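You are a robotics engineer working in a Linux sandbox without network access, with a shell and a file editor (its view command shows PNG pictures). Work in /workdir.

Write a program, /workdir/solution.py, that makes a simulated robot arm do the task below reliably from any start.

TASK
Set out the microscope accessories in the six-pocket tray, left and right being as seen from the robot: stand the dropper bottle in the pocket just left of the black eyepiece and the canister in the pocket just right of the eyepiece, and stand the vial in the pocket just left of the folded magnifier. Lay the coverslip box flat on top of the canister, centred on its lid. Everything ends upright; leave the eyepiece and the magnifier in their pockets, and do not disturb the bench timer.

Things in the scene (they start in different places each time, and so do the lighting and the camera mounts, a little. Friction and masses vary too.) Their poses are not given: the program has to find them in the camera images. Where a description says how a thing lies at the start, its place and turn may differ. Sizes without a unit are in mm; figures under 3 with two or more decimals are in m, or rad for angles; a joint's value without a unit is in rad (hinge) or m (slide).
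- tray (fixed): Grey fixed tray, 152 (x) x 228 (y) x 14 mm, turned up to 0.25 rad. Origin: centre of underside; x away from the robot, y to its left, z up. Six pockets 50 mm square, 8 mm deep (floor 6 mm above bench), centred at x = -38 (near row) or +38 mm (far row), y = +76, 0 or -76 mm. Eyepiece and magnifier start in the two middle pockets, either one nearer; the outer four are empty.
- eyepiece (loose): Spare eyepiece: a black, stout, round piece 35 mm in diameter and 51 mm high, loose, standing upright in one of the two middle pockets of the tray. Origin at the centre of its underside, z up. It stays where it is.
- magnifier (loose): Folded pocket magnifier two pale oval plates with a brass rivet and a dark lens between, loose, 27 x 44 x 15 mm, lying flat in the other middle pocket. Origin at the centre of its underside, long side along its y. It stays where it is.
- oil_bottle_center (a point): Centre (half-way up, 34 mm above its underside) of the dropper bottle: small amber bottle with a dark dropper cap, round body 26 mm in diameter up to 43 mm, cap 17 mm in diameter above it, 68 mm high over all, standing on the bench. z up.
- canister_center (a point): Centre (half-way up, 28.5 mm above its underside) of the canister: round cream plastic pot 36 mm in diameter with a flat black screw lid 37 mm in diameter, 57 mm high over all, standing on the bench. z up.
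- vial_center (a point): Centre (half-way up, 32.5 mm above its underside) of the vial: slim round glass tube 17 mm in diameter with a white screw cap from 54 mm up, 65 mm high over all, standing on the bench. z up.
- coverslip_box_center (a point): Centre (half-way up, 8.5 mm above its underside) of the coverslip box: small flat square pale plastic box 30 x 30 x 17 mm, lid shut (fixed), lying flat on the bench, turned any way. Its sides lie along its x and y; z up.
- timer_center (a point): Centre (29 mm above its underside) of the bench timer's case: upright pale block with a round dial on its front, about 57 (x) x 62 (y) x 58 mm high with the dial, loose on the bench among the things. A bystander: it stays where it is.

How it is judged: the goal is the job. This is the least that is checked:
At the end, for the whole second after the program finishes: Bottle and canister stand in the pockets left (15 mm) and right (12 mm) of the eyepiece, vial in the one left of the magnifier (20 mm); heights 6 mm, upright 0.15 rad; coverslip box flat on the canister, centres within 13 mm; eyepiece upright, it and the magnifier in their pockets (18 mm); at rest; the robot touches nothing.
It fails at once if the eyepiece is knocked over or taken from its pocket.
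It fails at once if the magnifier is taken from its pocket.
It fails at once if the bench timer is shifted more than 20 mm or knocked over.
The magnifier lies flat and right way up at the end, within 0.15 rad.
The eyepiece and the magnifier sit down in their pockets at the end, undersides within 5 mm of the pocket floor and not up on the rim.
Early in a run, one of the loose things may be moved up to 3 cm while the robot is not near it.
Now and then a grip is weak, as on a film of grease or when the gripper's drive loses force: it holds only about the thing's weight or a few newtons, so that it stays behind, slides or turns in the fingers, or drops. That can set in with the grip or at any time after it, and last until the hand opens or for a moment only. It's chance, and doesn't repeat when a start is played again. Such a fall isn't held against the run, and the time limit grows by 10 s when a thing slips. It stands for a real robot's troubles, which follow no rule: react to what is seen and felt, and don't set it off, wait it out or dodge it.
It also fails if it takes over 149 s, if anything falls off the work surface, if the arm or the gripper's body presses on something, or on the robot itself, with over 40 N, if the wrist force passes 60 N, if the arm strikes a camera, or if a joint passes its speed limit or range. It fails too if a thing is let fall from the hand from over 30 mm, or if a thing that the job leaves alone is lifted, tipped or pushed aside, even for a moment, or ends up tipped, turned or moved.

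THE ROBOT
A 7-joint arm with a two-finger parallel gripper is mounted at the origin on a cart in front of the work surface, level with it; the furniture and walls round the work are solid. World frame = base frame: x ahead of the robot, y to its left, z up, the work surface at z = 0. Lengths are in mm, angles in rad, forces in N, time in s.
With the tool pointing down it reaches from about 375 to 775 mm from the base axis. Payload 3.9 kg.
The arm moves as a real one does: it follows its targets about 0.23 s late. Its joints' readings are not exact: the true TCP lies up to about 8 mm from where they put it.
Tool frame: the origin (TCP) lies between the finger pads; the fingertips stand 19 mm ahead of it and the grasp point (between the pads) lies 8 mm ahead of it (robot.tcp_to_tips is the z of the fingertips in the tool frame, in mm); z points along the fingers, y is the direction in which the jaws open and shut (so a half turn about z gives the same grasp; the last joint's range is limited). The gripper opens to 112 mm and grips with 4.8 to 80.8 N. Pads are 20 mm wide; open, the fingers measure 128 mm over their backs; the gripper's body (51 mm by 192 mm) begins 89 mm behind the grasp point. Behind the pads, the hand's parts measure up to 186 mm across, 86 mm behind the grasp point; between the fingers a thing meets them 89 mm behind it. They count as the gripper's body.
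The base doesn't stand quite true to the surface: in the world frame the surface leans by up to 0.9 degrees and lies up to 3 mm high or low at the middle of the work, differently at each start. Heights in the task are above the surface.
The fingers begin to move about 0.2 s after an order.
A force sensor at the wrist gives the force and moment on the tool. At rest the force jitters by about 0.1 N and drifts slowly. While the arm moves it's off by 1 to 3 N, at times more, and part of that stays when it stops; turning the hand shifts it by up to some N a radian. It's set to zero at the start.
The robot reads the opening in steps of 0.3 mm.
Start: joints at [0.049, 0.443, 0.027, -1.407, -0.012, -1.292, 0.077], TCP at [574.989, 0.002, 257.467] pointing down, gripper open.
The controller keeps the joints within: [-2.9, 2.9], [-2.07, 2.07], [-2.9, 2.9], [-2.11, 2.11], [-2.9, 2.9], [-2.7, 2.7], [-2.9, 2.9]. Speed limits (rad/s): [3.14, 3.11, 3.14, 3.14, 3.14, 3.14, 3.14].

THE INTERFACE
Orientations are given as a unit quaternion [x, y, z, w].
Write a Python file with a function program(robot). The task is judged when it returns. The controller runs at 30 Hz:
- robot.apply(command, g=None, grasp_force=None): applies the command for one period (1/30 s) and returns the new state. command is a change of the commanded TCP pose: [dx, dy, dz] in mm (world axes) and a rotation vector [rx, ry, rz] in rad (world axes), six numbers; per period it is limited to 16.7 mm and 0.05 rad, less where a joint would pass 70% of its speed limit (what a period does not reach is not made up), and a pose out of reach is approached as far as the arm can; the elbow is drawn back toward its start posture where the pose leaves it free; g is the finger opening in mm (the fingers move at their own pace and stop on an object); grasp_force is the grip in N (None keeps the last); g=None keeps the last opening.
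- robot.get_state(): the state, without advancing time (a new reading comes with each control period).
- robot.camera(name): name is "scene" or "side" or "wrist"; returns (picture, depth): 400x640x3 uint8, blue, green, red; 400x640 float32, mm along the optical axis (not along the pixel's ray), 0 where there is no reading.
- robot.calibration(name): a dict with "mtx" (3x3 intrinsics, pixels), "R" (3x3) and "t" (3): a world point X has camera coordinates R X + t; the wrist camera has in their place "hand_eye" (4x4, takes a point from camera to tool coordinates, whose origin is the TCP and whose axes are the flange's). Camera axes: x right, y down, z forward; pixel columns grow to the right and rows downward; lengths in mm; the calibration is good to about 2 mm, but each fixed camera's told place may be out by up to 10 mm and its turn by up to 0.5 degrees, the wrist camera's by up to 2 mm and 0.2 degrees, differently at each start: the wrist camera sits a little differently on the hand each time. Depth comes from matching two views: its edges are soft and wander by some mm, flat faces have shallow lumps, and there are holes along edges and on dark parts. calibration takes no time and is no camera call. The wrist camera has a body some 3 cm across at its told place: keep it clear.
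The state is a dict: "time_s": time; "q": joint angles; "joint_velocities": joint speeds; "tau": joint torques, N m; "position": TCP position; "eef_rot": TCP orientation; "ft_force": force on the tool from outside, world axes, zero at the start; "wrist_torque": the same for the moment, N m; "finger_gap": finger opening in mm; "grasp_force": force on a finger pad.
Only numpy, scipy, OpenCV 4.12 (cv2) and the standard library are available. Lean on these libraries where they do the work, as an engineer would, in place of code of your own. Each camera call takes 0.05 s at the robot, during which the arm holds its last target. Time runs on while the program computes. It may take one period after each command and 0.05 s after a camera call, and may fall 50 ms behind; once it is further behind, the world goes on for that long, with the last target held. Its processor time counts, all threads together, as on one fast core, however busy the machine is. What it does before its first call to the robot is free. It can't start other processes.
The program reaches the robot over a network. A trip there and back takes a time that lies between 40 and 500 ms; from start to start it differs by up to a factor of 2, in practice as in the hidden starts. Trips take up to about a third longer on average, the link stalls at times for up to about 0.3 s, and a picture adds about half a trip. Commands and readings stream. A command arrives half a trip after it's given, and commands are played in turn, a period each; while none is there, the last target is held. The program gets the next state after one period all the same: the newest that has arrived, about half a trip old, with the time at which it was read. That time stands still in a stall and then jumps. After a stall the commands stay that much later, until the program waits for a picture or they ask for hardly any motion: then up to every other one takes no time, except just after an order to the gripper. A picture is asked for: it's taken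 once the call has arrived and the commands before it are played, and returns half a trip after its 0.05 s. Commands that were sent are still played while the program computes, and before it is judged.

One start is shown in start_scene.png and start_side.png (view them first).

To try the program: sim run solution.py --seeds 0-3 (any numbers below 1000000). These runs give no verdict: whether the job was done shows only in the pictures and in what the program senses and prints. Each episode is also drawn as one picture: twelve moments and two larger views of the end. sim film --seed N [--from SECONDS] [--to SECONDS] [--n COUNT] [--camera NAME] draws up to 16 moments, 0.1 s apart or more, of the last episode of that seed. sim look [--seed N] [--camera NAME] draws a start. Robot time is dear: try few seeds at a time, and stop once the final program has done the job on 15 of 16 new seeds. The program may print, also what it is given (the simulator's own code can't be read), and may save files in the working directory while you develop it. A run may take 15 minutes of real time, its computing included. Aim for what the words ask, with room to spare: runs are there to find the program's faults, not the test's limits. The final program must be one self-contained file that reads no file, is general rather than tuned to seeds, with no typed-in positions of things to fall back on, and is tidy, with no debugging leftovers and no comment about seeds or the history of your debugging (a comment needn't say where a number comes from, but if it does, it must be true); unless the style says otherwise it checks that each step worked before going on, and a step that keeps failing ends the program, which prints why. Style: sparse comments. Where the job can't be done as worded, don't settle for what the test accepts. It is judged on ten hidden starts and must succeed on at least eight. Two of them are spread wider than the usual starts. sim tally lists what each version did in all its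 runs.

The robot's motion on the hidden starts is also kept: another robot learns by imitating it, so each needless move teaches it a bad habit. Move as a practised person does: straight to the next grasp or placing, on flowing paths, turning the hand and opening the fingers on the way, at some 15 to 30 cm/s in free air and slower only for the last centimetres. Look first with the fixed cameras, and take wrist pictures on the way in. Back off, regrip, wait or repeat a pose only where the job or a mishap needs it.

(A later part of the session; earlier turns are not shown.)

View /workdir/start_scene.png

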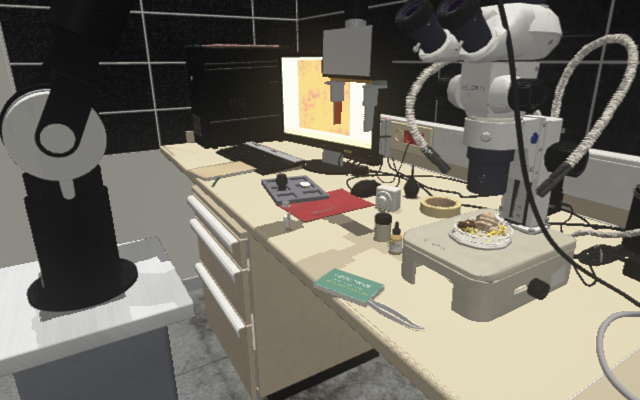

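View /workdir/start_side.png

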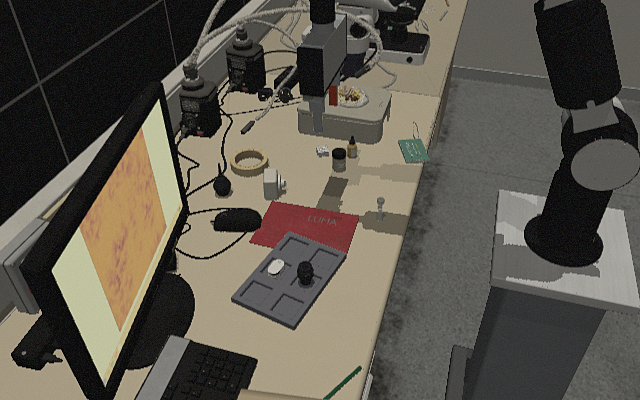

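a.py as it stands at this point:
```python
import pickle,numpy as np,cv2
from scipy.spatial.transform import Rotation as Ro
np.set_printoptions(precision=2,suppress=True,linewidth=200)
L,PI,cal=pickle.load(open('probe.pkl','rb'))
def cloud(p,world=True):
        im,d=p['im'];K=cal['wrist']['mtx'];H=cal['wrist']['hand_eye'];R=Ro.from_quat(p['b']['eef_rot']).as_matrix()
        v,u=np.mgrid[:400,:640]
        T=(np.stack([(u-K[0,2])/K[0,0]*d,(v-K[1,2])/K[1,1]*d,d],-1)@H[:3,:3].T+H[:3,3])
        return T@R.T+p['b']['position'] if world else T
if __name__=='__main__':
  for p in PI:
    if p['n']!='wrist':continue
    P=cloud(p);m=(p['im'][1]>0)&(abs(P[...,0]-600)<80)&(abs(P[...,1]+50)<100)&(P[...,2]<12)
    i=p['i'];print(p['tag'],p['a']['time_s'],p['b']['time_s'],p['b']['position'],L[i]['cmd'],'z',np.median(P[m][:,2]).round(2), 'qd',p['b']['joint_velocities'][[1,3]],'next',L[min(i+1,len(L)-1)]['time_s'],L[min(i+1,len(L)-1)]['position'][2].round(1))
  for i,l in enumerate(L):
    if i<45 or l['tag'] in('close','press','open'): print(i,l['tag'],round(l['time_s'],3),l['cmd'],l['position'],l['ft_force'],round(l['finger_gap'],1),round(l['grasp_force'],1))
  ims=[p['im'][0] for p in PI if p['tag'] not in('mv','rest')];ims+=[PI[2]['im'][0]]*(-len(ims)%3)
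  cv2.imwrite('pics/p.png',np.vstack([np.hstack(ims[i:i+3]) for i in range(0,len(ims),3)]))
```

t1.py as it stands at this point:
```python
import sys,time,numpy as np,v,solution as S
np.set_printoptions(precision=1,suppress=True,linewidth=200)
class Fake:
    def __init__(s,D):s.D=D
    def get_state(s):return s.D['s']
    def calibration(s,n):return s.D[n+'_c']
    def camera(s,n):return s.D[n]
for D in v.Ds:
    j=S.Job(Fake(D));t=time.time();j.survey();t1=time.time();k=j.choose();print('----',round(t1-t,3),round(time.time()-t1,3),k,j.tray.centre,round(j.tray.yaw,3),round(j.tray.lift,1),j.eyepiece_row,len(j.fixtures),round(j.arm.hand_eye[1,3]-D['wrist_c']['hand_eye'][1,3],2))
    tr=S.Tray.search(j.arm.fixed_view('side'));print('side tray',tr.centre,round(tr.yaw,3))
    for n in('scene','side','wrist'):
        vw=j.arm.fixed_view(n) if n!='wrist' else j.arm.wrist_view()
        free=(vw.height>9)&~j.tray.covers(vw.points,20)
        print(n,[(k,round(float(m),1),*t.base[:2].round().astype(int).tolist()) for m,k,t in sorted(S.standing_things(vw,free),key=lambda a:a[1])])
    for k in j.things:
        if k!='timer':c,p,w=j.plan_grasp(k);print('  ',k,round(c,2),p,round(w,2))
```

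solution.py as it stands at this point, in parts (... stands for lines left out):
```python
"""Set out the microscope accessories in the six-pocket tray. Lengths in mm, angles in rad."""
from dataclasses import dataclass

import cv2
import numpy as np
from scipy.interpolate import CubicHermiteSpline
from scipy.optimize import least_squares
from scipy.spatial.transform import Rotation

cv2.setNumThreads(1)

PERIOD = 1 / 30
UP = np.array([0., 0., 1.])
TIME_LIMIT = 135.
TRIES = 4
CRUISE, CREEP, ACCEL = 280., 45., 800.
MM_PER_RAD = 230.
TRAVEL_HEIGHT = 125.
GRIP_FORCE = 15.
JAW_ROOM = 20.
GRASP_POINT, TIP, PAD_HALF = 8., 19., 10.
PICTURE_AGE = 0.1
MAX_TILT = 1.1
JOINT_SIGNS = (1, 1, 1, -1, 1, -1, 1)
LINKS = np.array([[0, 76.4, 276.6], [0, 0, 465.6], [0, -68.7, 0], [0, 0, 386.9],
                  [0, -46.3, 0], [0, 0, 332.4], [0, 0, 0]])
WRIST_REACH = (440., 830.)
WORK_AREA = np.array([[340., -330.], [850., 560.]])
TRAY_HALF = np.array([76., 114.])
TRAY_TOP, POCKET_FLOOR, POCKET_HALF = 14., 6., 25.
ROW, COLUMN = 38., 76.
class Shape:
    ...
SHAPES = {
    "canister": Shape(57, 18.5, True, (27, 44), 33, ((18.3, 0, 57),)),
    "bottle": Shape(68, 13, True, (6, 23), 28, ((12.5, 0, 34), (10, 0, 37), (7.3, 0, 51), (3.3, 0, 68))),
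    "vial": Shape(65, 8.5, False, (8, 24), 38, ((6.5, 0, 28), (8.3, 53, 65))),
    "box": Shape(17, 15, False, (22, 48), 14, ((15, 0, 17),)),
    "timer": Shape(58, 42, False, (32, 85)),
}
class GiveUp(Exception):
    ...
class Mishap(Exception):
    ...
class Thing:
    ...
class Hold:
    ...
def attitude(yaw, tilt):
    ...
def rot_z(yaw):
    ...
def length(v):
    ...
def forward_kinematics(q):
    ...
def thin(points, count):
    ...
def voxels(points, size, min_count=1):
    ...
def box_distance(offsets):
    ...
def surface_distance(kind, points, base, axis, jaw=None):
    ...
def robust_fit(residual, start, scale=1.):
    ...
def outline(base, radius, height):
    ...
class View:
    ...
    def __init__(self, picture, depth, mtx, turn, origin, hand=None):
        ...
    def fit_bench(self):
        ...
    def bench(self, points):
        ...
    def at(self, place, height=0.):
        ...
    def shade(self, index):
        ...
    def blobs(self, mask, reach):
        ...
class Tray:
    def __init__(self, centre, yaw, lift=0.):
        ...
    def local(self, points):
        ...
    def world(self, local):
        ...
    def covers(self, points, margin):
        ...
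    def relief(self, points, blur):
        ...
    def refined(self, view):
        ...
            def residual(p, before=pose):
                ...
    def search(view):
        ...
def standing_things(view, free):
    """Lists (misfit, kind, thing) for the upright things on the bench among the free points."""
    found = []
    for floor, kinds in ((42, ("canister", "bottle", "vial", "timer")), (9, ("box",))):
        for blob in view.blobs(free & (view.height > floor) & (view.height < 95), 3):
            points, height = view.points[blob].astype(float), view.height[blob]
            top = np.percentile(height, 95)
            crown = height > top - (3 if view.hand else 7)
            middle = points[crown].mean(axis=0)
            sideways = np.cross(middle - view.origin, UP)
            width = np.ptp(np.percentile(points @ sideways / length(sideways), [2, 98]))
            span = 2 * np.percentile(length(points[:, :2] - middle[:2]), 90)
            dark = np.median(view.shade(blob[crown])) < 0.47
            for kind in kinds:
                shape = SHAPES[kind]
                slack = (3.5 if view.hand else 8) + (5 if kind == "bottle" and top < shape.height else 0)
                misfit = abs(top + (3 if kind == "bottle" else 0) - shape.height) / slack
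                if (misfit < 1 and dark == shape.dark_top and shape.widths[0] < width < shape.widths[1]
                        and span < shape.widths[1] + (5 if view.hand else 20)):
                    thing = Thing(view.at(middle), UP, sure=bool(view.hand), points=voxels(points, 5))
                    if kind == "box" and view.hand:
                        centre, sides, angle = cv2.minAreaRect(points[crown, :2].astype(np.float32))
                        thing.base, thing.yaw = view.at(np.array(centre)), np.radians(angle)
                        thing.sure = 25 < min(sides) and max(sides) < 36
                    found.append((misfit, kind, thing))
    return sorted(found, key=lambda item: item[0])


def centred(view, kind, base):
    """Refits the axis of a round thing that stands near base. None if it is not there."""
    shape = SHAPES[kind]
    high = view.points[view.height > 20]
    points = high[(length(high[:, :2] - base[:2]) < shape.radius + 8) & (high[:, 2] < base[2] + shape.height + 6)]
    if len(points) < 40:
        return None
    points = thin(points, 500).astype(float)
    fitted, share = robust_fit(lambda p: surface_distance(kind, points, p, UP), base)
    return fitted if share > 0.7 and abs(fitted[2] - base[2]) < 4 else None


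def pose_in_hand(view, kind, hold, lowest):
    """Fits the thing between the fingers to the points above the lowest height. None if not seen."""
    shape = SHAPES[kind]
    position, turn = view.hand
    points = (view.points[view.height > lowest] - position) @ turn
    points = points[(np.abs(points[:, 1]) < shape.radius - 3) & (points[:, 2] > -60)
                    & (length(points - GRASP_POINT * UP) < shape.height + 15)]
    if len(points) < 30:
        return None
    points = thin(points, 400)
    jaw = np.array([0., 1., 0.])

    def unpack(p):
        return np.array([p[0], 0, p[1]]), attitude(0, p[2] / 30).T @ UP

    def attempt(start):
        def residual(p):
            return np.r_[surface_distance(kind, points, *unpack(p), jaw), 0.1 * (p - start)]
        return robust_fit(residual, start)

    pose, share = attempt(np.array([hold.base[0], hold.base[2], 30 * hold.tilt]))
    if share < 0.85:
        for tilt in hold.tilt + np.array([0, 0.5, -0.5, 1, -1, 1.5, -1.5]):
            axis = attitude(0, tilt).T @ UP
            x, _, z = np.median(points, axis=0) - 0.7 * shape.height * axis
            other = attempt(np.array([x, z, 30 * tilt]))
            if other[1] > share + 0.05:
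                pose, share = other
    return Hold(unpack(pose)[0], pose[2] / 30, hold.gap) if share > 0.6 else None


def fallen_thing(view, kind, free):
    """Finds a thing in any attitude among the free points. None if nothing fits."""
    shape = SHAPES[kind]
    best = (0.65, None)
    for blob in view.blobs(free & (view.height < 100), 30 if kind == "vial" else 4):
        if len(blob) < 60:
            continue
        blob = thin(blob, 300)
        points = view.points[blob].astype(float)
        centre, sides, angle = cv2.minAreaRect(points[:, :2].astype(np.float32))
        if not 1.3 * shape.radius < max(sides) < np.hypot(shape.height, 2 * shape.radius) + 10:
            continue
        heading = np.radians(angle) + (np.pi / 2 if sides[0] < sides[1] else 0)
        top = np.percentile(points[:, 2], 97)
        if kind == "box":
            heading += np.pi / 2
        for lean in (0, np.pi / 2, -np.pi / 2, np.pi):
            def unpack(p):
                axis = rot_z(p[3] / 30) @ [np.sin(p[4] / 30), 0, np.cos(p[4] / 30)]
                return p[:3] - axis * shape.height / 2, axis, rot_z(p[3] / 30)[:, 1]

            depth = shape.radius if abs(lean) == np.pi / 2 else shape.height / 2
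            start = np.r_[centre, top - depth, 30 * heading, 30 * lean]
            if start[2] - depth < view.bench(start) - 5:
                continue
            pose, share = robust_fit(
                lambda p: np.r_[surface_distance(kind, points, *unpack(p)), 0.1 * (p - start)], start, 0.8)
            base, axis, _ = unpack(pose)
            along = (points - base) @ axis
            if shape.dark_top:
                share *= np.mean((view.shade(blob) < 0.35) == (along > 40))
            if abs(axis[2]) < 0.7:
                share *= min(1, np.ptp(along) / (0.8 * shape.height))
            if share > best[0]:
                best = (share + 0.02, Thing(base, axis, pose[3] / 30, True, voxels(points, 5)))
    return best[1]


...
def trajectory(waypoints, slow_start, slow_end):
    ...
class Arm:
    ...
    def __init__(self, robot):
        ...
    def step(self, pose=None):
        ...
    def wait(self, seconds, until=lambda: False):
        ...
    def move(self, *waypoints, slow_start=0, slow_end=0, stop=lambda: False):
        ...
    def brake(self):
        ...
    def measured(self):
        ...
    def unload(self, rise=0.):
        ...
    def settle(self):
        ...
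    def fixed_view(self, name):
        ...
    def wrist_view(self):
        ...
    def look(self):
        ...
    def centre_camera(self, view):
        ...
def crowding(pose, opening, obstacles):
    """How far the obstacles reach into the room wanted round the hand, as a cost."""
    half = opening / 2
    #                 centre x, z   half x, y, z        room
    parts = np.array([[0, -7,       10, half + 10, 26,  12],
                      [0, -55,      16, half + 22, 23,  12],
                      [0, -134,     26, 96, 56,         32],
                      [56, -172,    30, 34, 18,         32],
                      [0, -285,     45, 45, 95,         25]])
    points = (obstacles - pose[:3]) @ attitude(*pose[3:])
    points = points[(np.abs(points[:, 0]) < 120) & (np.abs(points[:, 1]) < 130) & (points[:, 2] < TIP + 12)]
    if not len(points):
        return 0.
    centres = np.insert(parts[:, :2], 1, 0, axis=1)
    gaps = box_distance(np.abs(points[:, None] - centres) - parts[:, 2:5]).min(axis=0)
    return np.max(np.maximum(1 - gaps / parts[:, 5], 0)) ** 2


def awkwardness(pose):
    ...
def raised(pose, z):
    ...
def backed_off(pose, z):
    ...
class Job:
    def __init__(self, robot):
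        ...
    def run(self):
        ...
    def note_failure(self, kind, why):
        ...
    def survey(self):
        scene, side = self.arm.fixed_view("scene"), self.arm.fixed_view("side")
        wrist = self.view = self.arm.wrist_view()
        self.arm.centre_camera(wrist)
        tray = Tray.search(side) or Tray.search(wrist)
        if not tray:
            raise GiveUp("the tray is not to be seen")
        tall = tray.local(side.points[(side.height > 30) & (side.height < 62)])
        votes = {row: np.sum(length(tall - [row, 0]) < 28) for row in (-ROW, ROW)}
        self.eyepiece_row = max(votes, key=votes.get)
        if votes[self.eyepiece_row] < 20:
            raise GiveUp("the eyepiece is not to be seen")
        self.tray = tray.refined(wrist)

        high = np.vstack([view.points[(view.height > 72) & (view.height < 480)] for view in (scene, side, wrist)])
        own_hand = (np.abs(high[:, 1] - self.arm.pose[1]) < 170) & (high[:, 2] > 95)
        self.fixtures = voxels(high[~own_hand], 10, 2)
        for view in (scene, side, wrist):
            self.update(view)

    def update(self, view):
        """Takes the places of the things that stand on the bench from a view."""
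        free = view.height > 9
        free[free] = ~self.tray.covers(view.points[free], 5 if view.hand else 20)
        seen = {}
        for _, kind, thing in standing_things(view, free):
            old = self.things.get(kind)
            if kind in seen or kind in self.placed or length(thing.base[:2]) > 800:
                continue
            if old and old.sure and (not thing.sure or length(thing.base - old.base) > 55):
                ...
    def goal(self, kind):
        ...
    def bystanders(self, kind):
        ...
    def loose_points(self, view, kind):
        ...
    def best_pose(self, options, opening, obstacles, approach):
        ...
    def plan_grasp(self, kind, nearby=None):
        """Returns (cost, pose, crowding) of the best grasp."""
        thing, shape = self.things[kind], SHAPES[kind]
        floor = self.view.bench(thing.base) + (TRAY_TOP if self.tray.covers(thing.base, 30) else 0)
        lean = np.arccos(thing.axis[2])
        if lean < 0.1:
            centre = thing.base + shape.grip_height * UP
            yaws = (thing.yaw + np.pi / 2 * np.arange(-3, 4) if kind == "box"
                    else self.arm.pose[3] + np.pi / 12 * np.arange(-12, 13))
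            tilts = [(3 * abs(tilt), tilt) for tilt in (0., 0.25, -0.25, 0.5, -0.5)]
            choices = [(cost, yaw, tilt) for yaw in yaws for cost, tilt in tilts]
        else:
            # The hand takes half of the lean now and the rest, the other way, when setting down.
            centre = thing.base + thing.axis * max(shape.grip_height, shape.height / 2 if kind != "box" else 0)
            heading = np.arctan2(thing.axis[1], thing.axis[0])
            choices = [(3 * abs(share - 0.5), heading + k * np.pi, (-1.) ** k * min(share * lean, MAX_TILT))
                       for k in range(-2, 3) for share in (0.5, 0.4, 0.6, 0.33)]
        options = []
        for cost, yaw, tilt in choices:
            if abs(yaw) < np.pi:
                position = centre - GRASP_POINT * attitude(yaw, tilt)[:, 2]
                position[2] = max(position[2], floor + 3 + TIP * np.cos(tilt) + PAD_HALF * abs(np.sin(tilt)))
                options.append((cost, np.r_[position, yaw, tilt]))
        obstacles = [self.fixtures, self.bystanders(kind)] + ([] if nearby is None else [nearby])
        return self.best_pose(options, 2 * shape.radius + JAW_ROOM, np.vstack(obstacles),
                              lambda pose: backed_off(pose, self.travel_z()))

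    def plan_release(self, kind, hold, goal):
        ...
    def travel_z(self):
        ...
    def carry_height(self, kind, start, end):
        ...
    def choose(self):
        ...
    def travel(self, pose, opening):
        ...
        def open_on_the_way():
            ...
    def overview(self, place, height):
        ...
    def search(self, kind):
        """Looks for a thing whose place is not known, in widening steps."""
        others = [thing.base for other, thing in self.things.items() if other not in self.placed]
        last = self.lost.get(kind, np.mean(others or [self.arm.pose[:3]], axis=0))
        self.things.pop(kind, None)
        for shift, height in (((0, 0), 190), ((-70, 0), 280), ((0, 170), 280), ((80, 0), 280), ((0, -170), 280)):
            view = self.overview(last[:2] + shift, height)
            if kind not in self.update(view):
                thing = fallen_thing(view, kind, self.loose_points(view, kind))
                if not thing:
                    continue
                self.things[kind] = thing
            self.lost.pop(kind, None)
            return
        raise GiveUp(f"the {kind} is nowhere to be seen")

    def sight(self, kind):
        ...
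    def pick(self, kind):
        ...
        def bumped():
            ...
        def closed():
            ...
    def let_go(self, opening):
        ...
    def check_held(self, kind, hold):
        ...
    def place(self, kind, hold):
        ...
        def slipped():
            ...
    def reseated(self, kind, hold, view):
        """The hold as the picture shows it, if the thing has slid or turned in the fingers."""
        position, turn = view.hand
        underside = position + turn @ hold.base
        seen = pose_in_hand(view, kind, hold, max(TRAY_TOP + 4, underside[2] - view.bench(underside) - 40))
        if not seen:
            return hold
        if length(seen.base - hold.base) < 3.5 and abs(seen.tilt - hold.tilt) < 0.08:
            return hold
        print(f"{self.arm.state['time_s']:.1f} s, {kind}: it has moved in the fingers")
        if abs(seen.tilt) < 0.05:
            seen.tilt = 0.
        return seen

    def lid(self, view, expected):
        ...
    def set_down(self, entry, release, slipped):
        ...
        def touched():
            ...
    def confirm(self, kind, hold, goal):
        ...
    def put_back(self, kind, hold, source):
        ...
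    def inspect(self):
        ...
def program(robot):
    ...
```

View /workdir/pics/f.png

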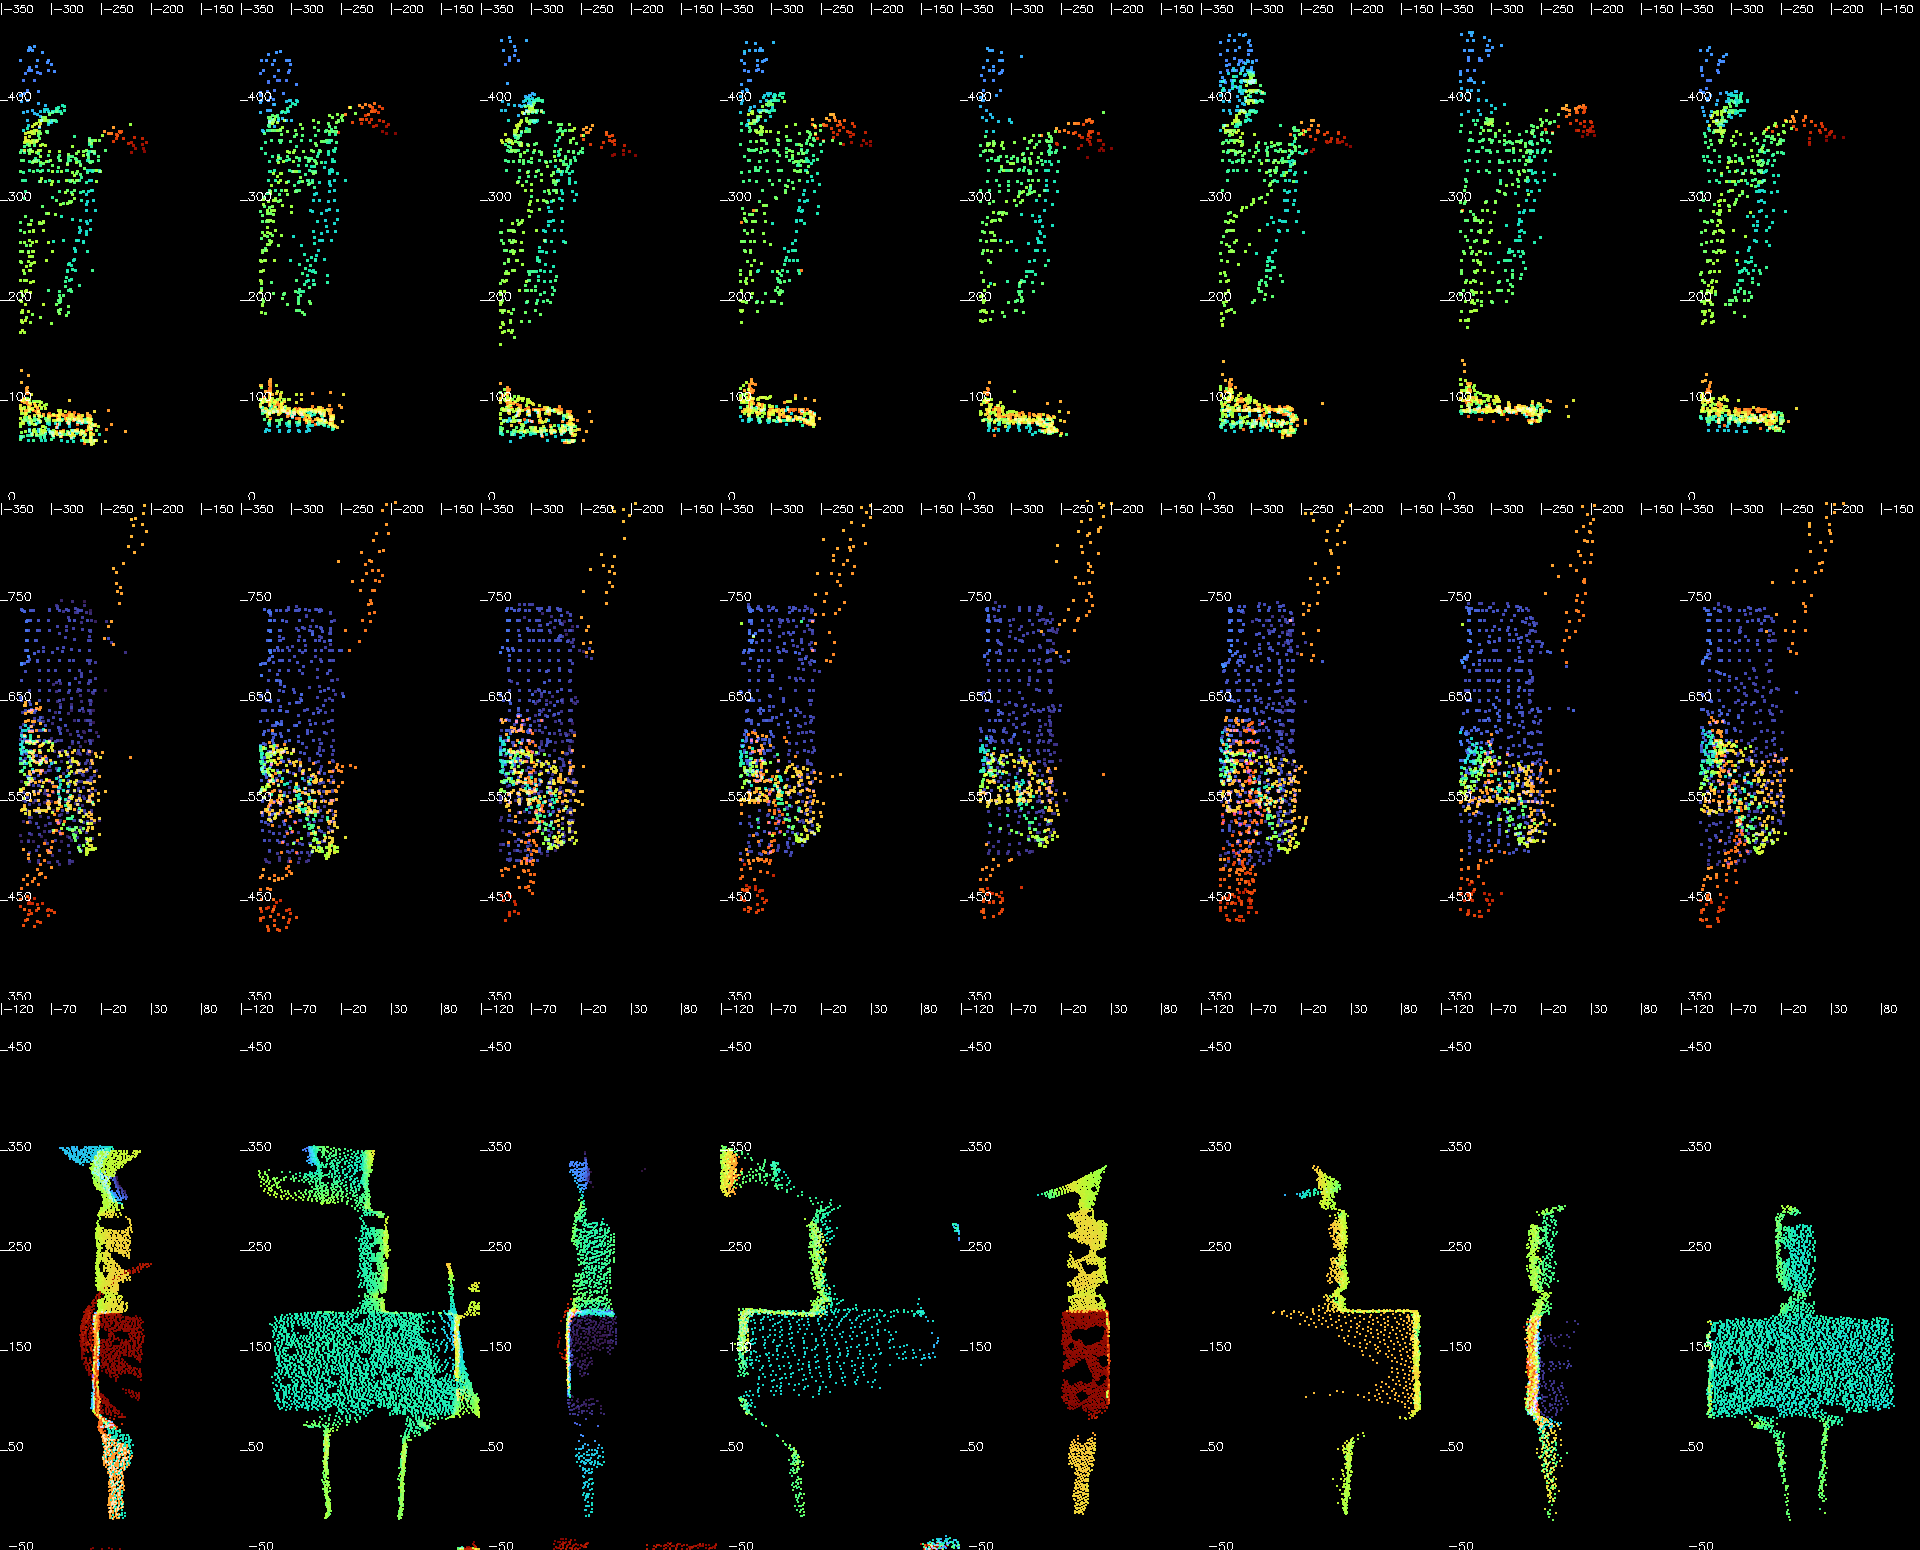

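```bash
cd /workdir; python3 - <<'E'
s=open('solution.py').read()
def rep(a,b):
    global s
    assert s.count(a)==1,a
    s=s.replace(a,b)
rep("from scipy.spatial.transform","from scipy.spatial import cKDTree\nfrom scipy.spatial.transform")
rep("""        self.fixtures = voxels(high[~own_hand], 10, 2)
        for view in (scene, side, wrist):
            self.update(view)

    def update(self, view):
        \"\"\"Takes the places of the things that stand on the bench from a view.\"\"\"
        free = view.height > 9
        free[free] = ~self.tray.covers(view.points[free], 5 if view.hand else 20)
        seen = {}
        for _, kind, thing in standing_things(view, free):
            old = self.things.get(kind)
            if kind in seen or kind in self.placed or length(thing.base[:2]) > 800:
                continue
""","""        self.fixtures = fixture_points(high[~own_hand])

        self.update(wrist)
        rough = self.on_bench(scene) + self.on_bench(side)

        def doubt(item):
            misfit, kind, thing = item
            return misfit - sum(k == kind and length(t.base - thing.base) < 30 for _, k, t in rough)

        for _, kind, thing in sorted(rough, key=doubt):
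            if kind not in self.things and all(length(thing.base - t.base) > 35 for t in self.things.values()):
                thing.base = wrist.at(thing.base)
                self.things[kind] = thing

    def on_bench(self, view):
        free = view.height > 9
        free[free] = ~self.tray.covers(view.points[free], 5 if view.hand else 20)
        return [item for item in standing_things(view, free) if length(item[2].base[:2]) < 800]

    def update(self, view):
        \"\"\"Takes the places of the things that stand on the bench from a wrist view.\"\"\"
        seen = {}
        for _, kind, thing in self.on_bench(view):
            old = self.things.get(kind)
            if kind in seen or kind in self.placed:
                continue
""")
rep("""            dark = np.median(view.shade(blob[crown])) < 0.47
""","""            dark = np.median(view.shade(blob[crown])) < 0.47
            blue, green, red = np.median(view.colour[blob[crown]], axis=0)
            if not dark and not 0.7 * green < red < 1.4 * green:
                continue
            if np.any(middle[:2] < WORK_AREA[0] + 25) or np.any(middle[:2] > WORK_AREA[1] - 25):
                continue
""".replace("blue, green","_, green"))
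rep('''def centred(view''','''def fixture_points(points):
    """Thins out the points on tall furniture, drops strays and bridges the gaps that the arm hides."""
    points = voxels(points, 10, 2)
    points = points[cKDTree(points).query_ball_point(points, 20, return_length=True) >= 4]
    high = voxels(points[points[:, 2] > 330], 25)
    pairs = cKDTree(high).query_pairs(140, output_type="ndarray")
    return np.vstack([points, voxels(high[pairs].mean(axis=1), 15)])


def centred(view''')
rep("""[0, -134,     26, 96, 56,         32],
                      [56, -172,    30, 34, 18,         32],
                      [0, -285,     45, 45, 95,         25]])""","""[0, -134,     26, 96, 56,         28],
                      [56, -172,    30, 34, 18,         28],
                      [0, -285,     32, 32, 95,         20]])""")
rep("tilts = [(3 * abs(tilt), tilt)","tilts = [(5 * abs(tilt), tilt)")
open('solution.py','w').write(s)
E
cat > rec_tail.py <<'E'

import pickle, time, traceback
_program = program
class Rec:
    def __init__(s, r): s.r=r; s.L=[]; s.P=[]; s.cal={n:r.calibration(n) for n in('scene','side','wrist')}; s.job=None
    def get_state(s): return s.r.get_state()
    def calibration(s,n): return s.cal[n]
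    def apply(s,c,g=None,f=None):
        st=s.r.apply(c,g,f); s.L.append(dict(st,cmd=s.job.arm.pose+np.r_[c[:3],0,0],g=g)); return st
    def camera(s,n):
        a=s.r.get_state(); im=s.r.camera(n); s.P.append(dict(n=n,a=a,b=s.r.get_state(),im=im,i=len(s.L))); return im
def _trace(cls,name,show):
    f=getattr(cls,name) if cls else globals()[name]
    def g(*a,**k):
        r=f(*a,**k); print('   ',round(REC.r.get_state()['time_s'],2),name,show(a,r)); return r
    if cls: setattr(cls,name,g)
    else: globals()[name]=g
np.set_printoptions(precision=2,suppress=True,linewidth=200)
_trace(Job,'sight',lambda a,r:(a[1],a[0].things[a[1]].base,a[0].things[a[1]].axis))
_trace(Job,'pick',lambda a,r:(a[1],a[0].arm.pose,r.base,round(float(r.tilt),2),round(r.gap,1)))
_trace(None,'pose_in_hand',lambda a,r:r and (r.base,round(float(r.tilt),3)))
_trace(None,'fallen_thing',lambda a,r:r and (r.base,r.axis))
_trace(Job,'lid',lambda a,r:r-a[2])
_trace(Job,'set_down',lambda a,r:(bool(r),a[2],a[0].arm.state['position']-a[2][:3],a[0].tray.centre,round(float(a[0].tray.yaw),3),round(float(a[0].tray.lift),1)))
def program(robot):
    global REC
    REC=r=Rec(robot); job=r.job=Job(r)
    if 'hook' in globals(): hook(job)
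    try: job.run(); print('Done',job.arm.state['time_s'])
    except (GiveUp,Mishap) as e: print('Stopped',e)
    except Exception: print(traceback.format_exc())
    n='/workdir/d/r_%d_%d.pkl'%(tuple(job.tray.centre.round()));print(n)
    pickle.dump((r.L,r.P,r.cal),open(n,'wb'))
E
OMP_NUM_THREADS=1 python3 t1.py | grep -v -E '^(scene|side|wrist)'; cat solution.py rec_tail.py > dev.py; sim run dev.py --seeds 0-1
```

```text
---- 1.142 0.124 bottle [490.8 259.8] -0.209 0.2 38.0 3701 0.52
   box 0.34 [679.2  -7.   25.7  -0.7   0. ] 0.0
   bottle 0.0 [611.8 -82.4  37.1   0.    0. ] 0.0
   canister 0.66 [ 609.6 -197.1   40.1    1.3    0. ] 0.0
   vial 1.9 [ 498.2 -210.    42.4    1.3    0.2] 0.0
---- 0.244 0.021 bottle [543.4 284.7] 0.04 0.1 38.0 3244 0.85
   box 0.27 [644.9  19.9  28.4   0.5   0. ] 0.0
   canister 0.0 [ 598.  -117.2   44.1    0.     0. ] 0.0
   bottle 0.0 [661.3 -80.7  41.5   0.    0. ] 0.0
   vial 0.0 [451.3   5.1  46.3   0.    0. ] 0.0
---- 0.197 0.014 vial [566.4 332.3] -0.243 0.1 38.0 3175 0.39
   bottle 0.26 [ 580.9 -149.1   39.4    0.5    0. ] 0.0
   box 1.97 [ 689.3 -209.8   27.8    1.4    0.2] 0.0
   vial 0.0 [616.3  18.5  53.3   0.    0. ] 0.0
   canister 0.65 [ 480.4 -174.6   42.3    1.3    0. ] 0.0
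---- 0.197 0.029 bottle [505.2 261. ] 0.224 0.1 38.0 3009 2.11
   box 0.32 [458.9   4.7  26.3  -0.6   0. ] 0.0
   canister 0.52 [ 546.4 -173.6   44.2    1.     0. ] 0.0
   bottle 0.0 [598.5 -83.2  40.1   0.    0. ] 0.0
   vial 0.0 [624.9   3.4  50.9   0.    0. ] 0.0
---- 0.176 0.015 bottle [573.5 266.6] -0.108 0.1 -38.0 2795 0.31
   bottle 0.0 [473.6  10.   37.    0.    0. ] 0.0
   box 3.97 [ 613.6 -195.8   23.    -1.    -0.2] 0.28
   canister 0.26 [ 593.9 -136.9   41.    -0.5    0. ] 0.0
   vial 0.0 [614.1 -22.6  48.7   0.    0. ] 0.0
---- 0.182 0.015 vial [504.8 249. ] -0.208 0.2 38.0 3627 0.73
   box 0.24 [ 640.  -120.2   29.2    0.5    0. ] 0.0
   bottle 0.13 [576.9 -82.9  43.    0.3   0. ] 0.0
   vial 0.0 [603.9 -25.1  53.5   0.    0. ] 0.0
   canister 0.65 [ 489.5 -168.9   46.8    1.3    0. ] 0.0
---- 0.214 0.074 bottle [583.  348.1] -0.065 0.2 -38.0 3072 0.19
   box 1.14 [ 615.4 -142.5   28.6    0.6    0. ] 0.11
   bottle 0.0 [561.1 -57.1  43.3   0.    0. ] 0.0
   vial 2.04 [ 472.5 -220.5   50.6    1.6    0.2] 0.0
   canister 0.0 [661.  -91.2  48.5   0.    0. ] 0.0
---- 0.23 0.019 bottle [595.8 244.9] -0.137 0.2 38.0 3276 1.55
   bottle 0.0 [714.1 -83.1  42.8   0.    0. ] 0.0
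   canister 0.0 [589.2  -0.5  46.6   0.    0. ] 0.0
   vial 0.0 [456.4 -37.6  48.    0.    0. ] 0.0
   box 0.0 [ 445.  -130.1   21.9    0.     0. ] 0.0
seed 0: ran (42.35 s, 0.62 s of it while the program computed)
  peaks (forces smoothed over 0.04 s; joint_speed as a share of its limit): {'wrist_N': 9.35, 'joint_speed': 0.28}
  printed:
        2.02 sight ('vial', array([615.63,  17.39,   6.94]), array([0., 0., 1.]))
        3.36 pick ('vial', array([615.63,  17.39,  52.94,   0.  ,   0.  ]), array([-0.65,  0.  , 47.23]), 0.0, 16.5)
        5.97 pose_in_hand (array([-0.27,  0.  , 47.02]), 0.021)
        7.81 set_down (True, array([544.38, 416.1 ,  64.04,   0.  ,   0.  ]), array([ 0.52, -0.07, -0.06]), array([562.18, 333.16]), -0.245, 0.1)
        8.43 pose_in_hand (array([ 0.61,  0.  , 46.66]), 0.03)
        11.64 sight ('bottle', array([ 580.61, -154.12,    5.31]), array([0., 0., 1.]))
        13.04 pick ('bottle', array([ 580.61, -154.12,   41.31,    0.52,    0.  ]), array([ 0.22, -0.  , 37.46]), 0.0, 25.7)
        16.24 pose_in_hand (array([-0.17,  0.  , 36.35]), 0.021)
        18.14 set_down (True, array([617.44, 396.17,  54.5 ,   0.52,   0.  ]), array([ 0.44, -0.05, -0.19]), array([562.45, 331.65]), -0.243, 0.2)
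        18.73 pose_in_hand (array([ 0.41,  0.  , 35.8 ]), 0.027)
        22.07 sight ('canister', array([ 500.07, -173.89,    5.1 ]), array([0., 0., 1.]))
        23.64 pick ('canister', array([ 500.07, -173.89,   46.1 ,    1.31,    0.  ]), array([ 0.29, -0.  , 42.44]), 0.0, 36.6)
        26.44 pose_in_hand (array([-0.33,  0.  , 42.95]), -0.003)
        28.22 set_down (True, array([582.99, 246.25,  57.67,   1.31,   0.  ]), array([ 0.72, -0.7 ,  0.17]), array([564.74, 329.51]), -0.246, 0.2)
        29.25 pose_in_hand (array([ 0.36,  0.  , 42.98]), 0.015)
        32.43 sight ('box', array([ 690.  , -216.9 ,    4.91]), array([0., 0., 1.]))
        33.9 pick ('box', array([ 690.33, -214.94,   28.79,    1.4 ,    0.25]), array([ 3.91, -0.  , 24.98]), 0.25, 30.4)
        37.28 pose_in_hand (array([ 2.96,  0.  , 25.44]), 0.264)
        37.28 lid [ 1.18 -2.07 -0.35]
        38.84 set_down (True, array([584.03, 248.81,  96.14,   1.4 ,   0.25]), array([ 0.36,  0.77, -0.04]), array([564.22, 331.51]), -0.247, 0.1)
        39.47 pose_in_hand (array([ 3.  ,  0.  , 24.78]), 0.264)
    Done 40.85
    /workdir/d/r_565_332.pkl
seed 1: ran (39.45 s, 0.93 s of it while the program computed)
  peaks (forces smoothed over 0.04 s; joint_speed as a share of its limit): {'wrist_N': 27.49, 'joint_speed': 0.34}
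  printed:
        2.48 sight ('bottle', array([599.2 , -86.14,   4.12]), array([0., 0., 1.]))
        3.91 pick ('bottle', array([599.2 , -86.14,  40.12,   0.  ,   0.  ]), array([-0.56, -0.  , 37.29]), 0.0, 25.7)
        6.66 pose_in_hand (array([-1.9 ,  0.  , 36.07]), 0.002)
        8.67 set_down (True, array([522.37, 345.26,  48.96,   0.  ,   0.  ]), array([ 0.42, -0.11, -0.69]), array([501.42, 262.77]), 0.221, 0.1)
        9.3 pose_in_hand (array([-2.05,  0.  , 36.03]), -0.013)
        11.65 sight ('vial', array([623.2 ,   3.28,   4.54]), array([0., 0., 1.]))
        13.03 pick ('vial', array([623.2 ,   3.28,  50.54,   0.  ,   0.  ]), array([-0.7 , -0.  , 47.36]), 0.0, 16.5)
        15.53 pose_in_hand (array([ 2.69,  0.  , 47.49]), 0.061)
        17.19 set_down (True, array([447.77, 330.1 ,  59.29,   0.  ,   0.  ]), array([ 0.5 , -0.04,  0.16]), array([500.79, 264.27]), 0.221, 0.1)
        17.86 pose_in_hand (array([ 2.94,  0.  , 47.2 ]), 0.05)
        21.05 sight ('canister', array([ 543.84, -181.69,    5.02]), array([0., 0., 1.]))
        22.59 pick ('canister', array([ 543.84, -181.69,   46.02,    1.57,    0.  ]), array([ 0.58, -0.  , 42.31]), 0.0, 36.3)
        25.12 pose_in_hand (array([-1.07,  0.  , 42.56]), -0.002)
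        26.98 set_down (True, array([555.98, 192.13,  53.44,   1.57,   0.  ]), array([ 0.01, -0.49, -0.49]), array([502.28, 258.56]), 0.221, 0.2)
        27.81 pose_in_hand (array([-0.6 ,  0.  , 42.34]), 0.006)
        30.93 sight ('box', array([459.18,   2.97,   5.  ]), array([0., 0., 1.]))
        32.36 pick ('box', array([459.18,   2.97,  27.  ,  -0.63,   0.  ]), array([-0.44,  0.  , 23.39]), 0.0, 30.4)
        34.33 pose_in_hand (array([-1.02,  0.  , 23.89]), 0.001)
        34.38 lid [-2.11 -0.47 -0.49]
        35.71 set_down (True, array([557.01, 195.77,  90.87,  -0.63,   0.  ]), array([ 0.49,  0.05, -0.01]), array([505.08, 262.37]), 0.22, 0.2)
        36.41 pose_in_hand (array([-0.29,  0.  , 21.16]), -0.006)
    Done 37.9333
    /workdir/d/r_504_265.pkl
seed 0 drawn, picture: /workdir/pics/film_11_0.png
seed 1 drawn, picture: /workdir/pics/film_11_1.png
2 run
```

View /workdir/pics/film_11_0.png

```bash
cd /workdir; cat > pl.py <<'E'
import sys,pickle,numpy as np,cv2
L,P,cal=pickle.load(open(sys.argv[1],'rb'))
t=np.array([l['time_s'] for l in L]);pos=np.array([l['position'] for l in L]);F=np.array([l['ft_force'] for l in L])
k=np.r_[True,np.diff(t)>0];tt=t[k];v=np.linalg.norm(np.gradient(pos[k],tt,axis=0),axis=1)
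W=1900;im=np.full((900,W,3),255,np.uint8);sx=W/t[-1]
def pl(t,y,y0,s,c):cv2.polylines(im,[np.c_[t*sx,y0-y*s].astype(np.int32)],False,c,1);cv2.line(im,(0,y0),(W,y0),(200,200,200))
pl(tt,v,220,.6,(0,0,0));pl(t,pos[:,2],480,1,(200,0,0));pl(t,np.array([l['finger_gap'] for l in L]),620,1,(0,120,0));pl(t,np.array([l['grasp_force'] for l in L]),620,2,(0,0,220))
for i,c in enumerate([(0,0,255),(0,160,0),(255,0,0)]):pl(t,F[:,i],820,6,c)
for p in P:cv2.line(im,(int(p['b']['time_s']*sx),0),(int(p['b']['time_s']*sx),900),(200,200,100))
for s in range(0,int(t[-1]),2):cv2.putText(im,'|%d'%s,(int(s*sx),895),0,.4,0)
cv2.imwrite('pics/pl.png',im)
ims=[cv2.resize(p['im'][0][:300],(480,225),interpolation=cv2.INTER_AREA) for p in P if p['n']=='wrist']
for i,p in zip(ims,[p for p in P if p['n']=='wrist']):cv2.putText(i,'%.1f'%p['b']['time_s'],(5,15),0,.5,(255,0,0),2)
ims+=[ims[0]*0]*(-len(ims)%4)
cv2.imwrite('pics/w.png',np.vstack([np.hstack(ims[i:i+4]) for i in range(0,len(ims),4)]))
E
python3 pl.py d/r_504_265.pkl
```

View /workdir/pics/pl.png

View /workdir/pics/w.png

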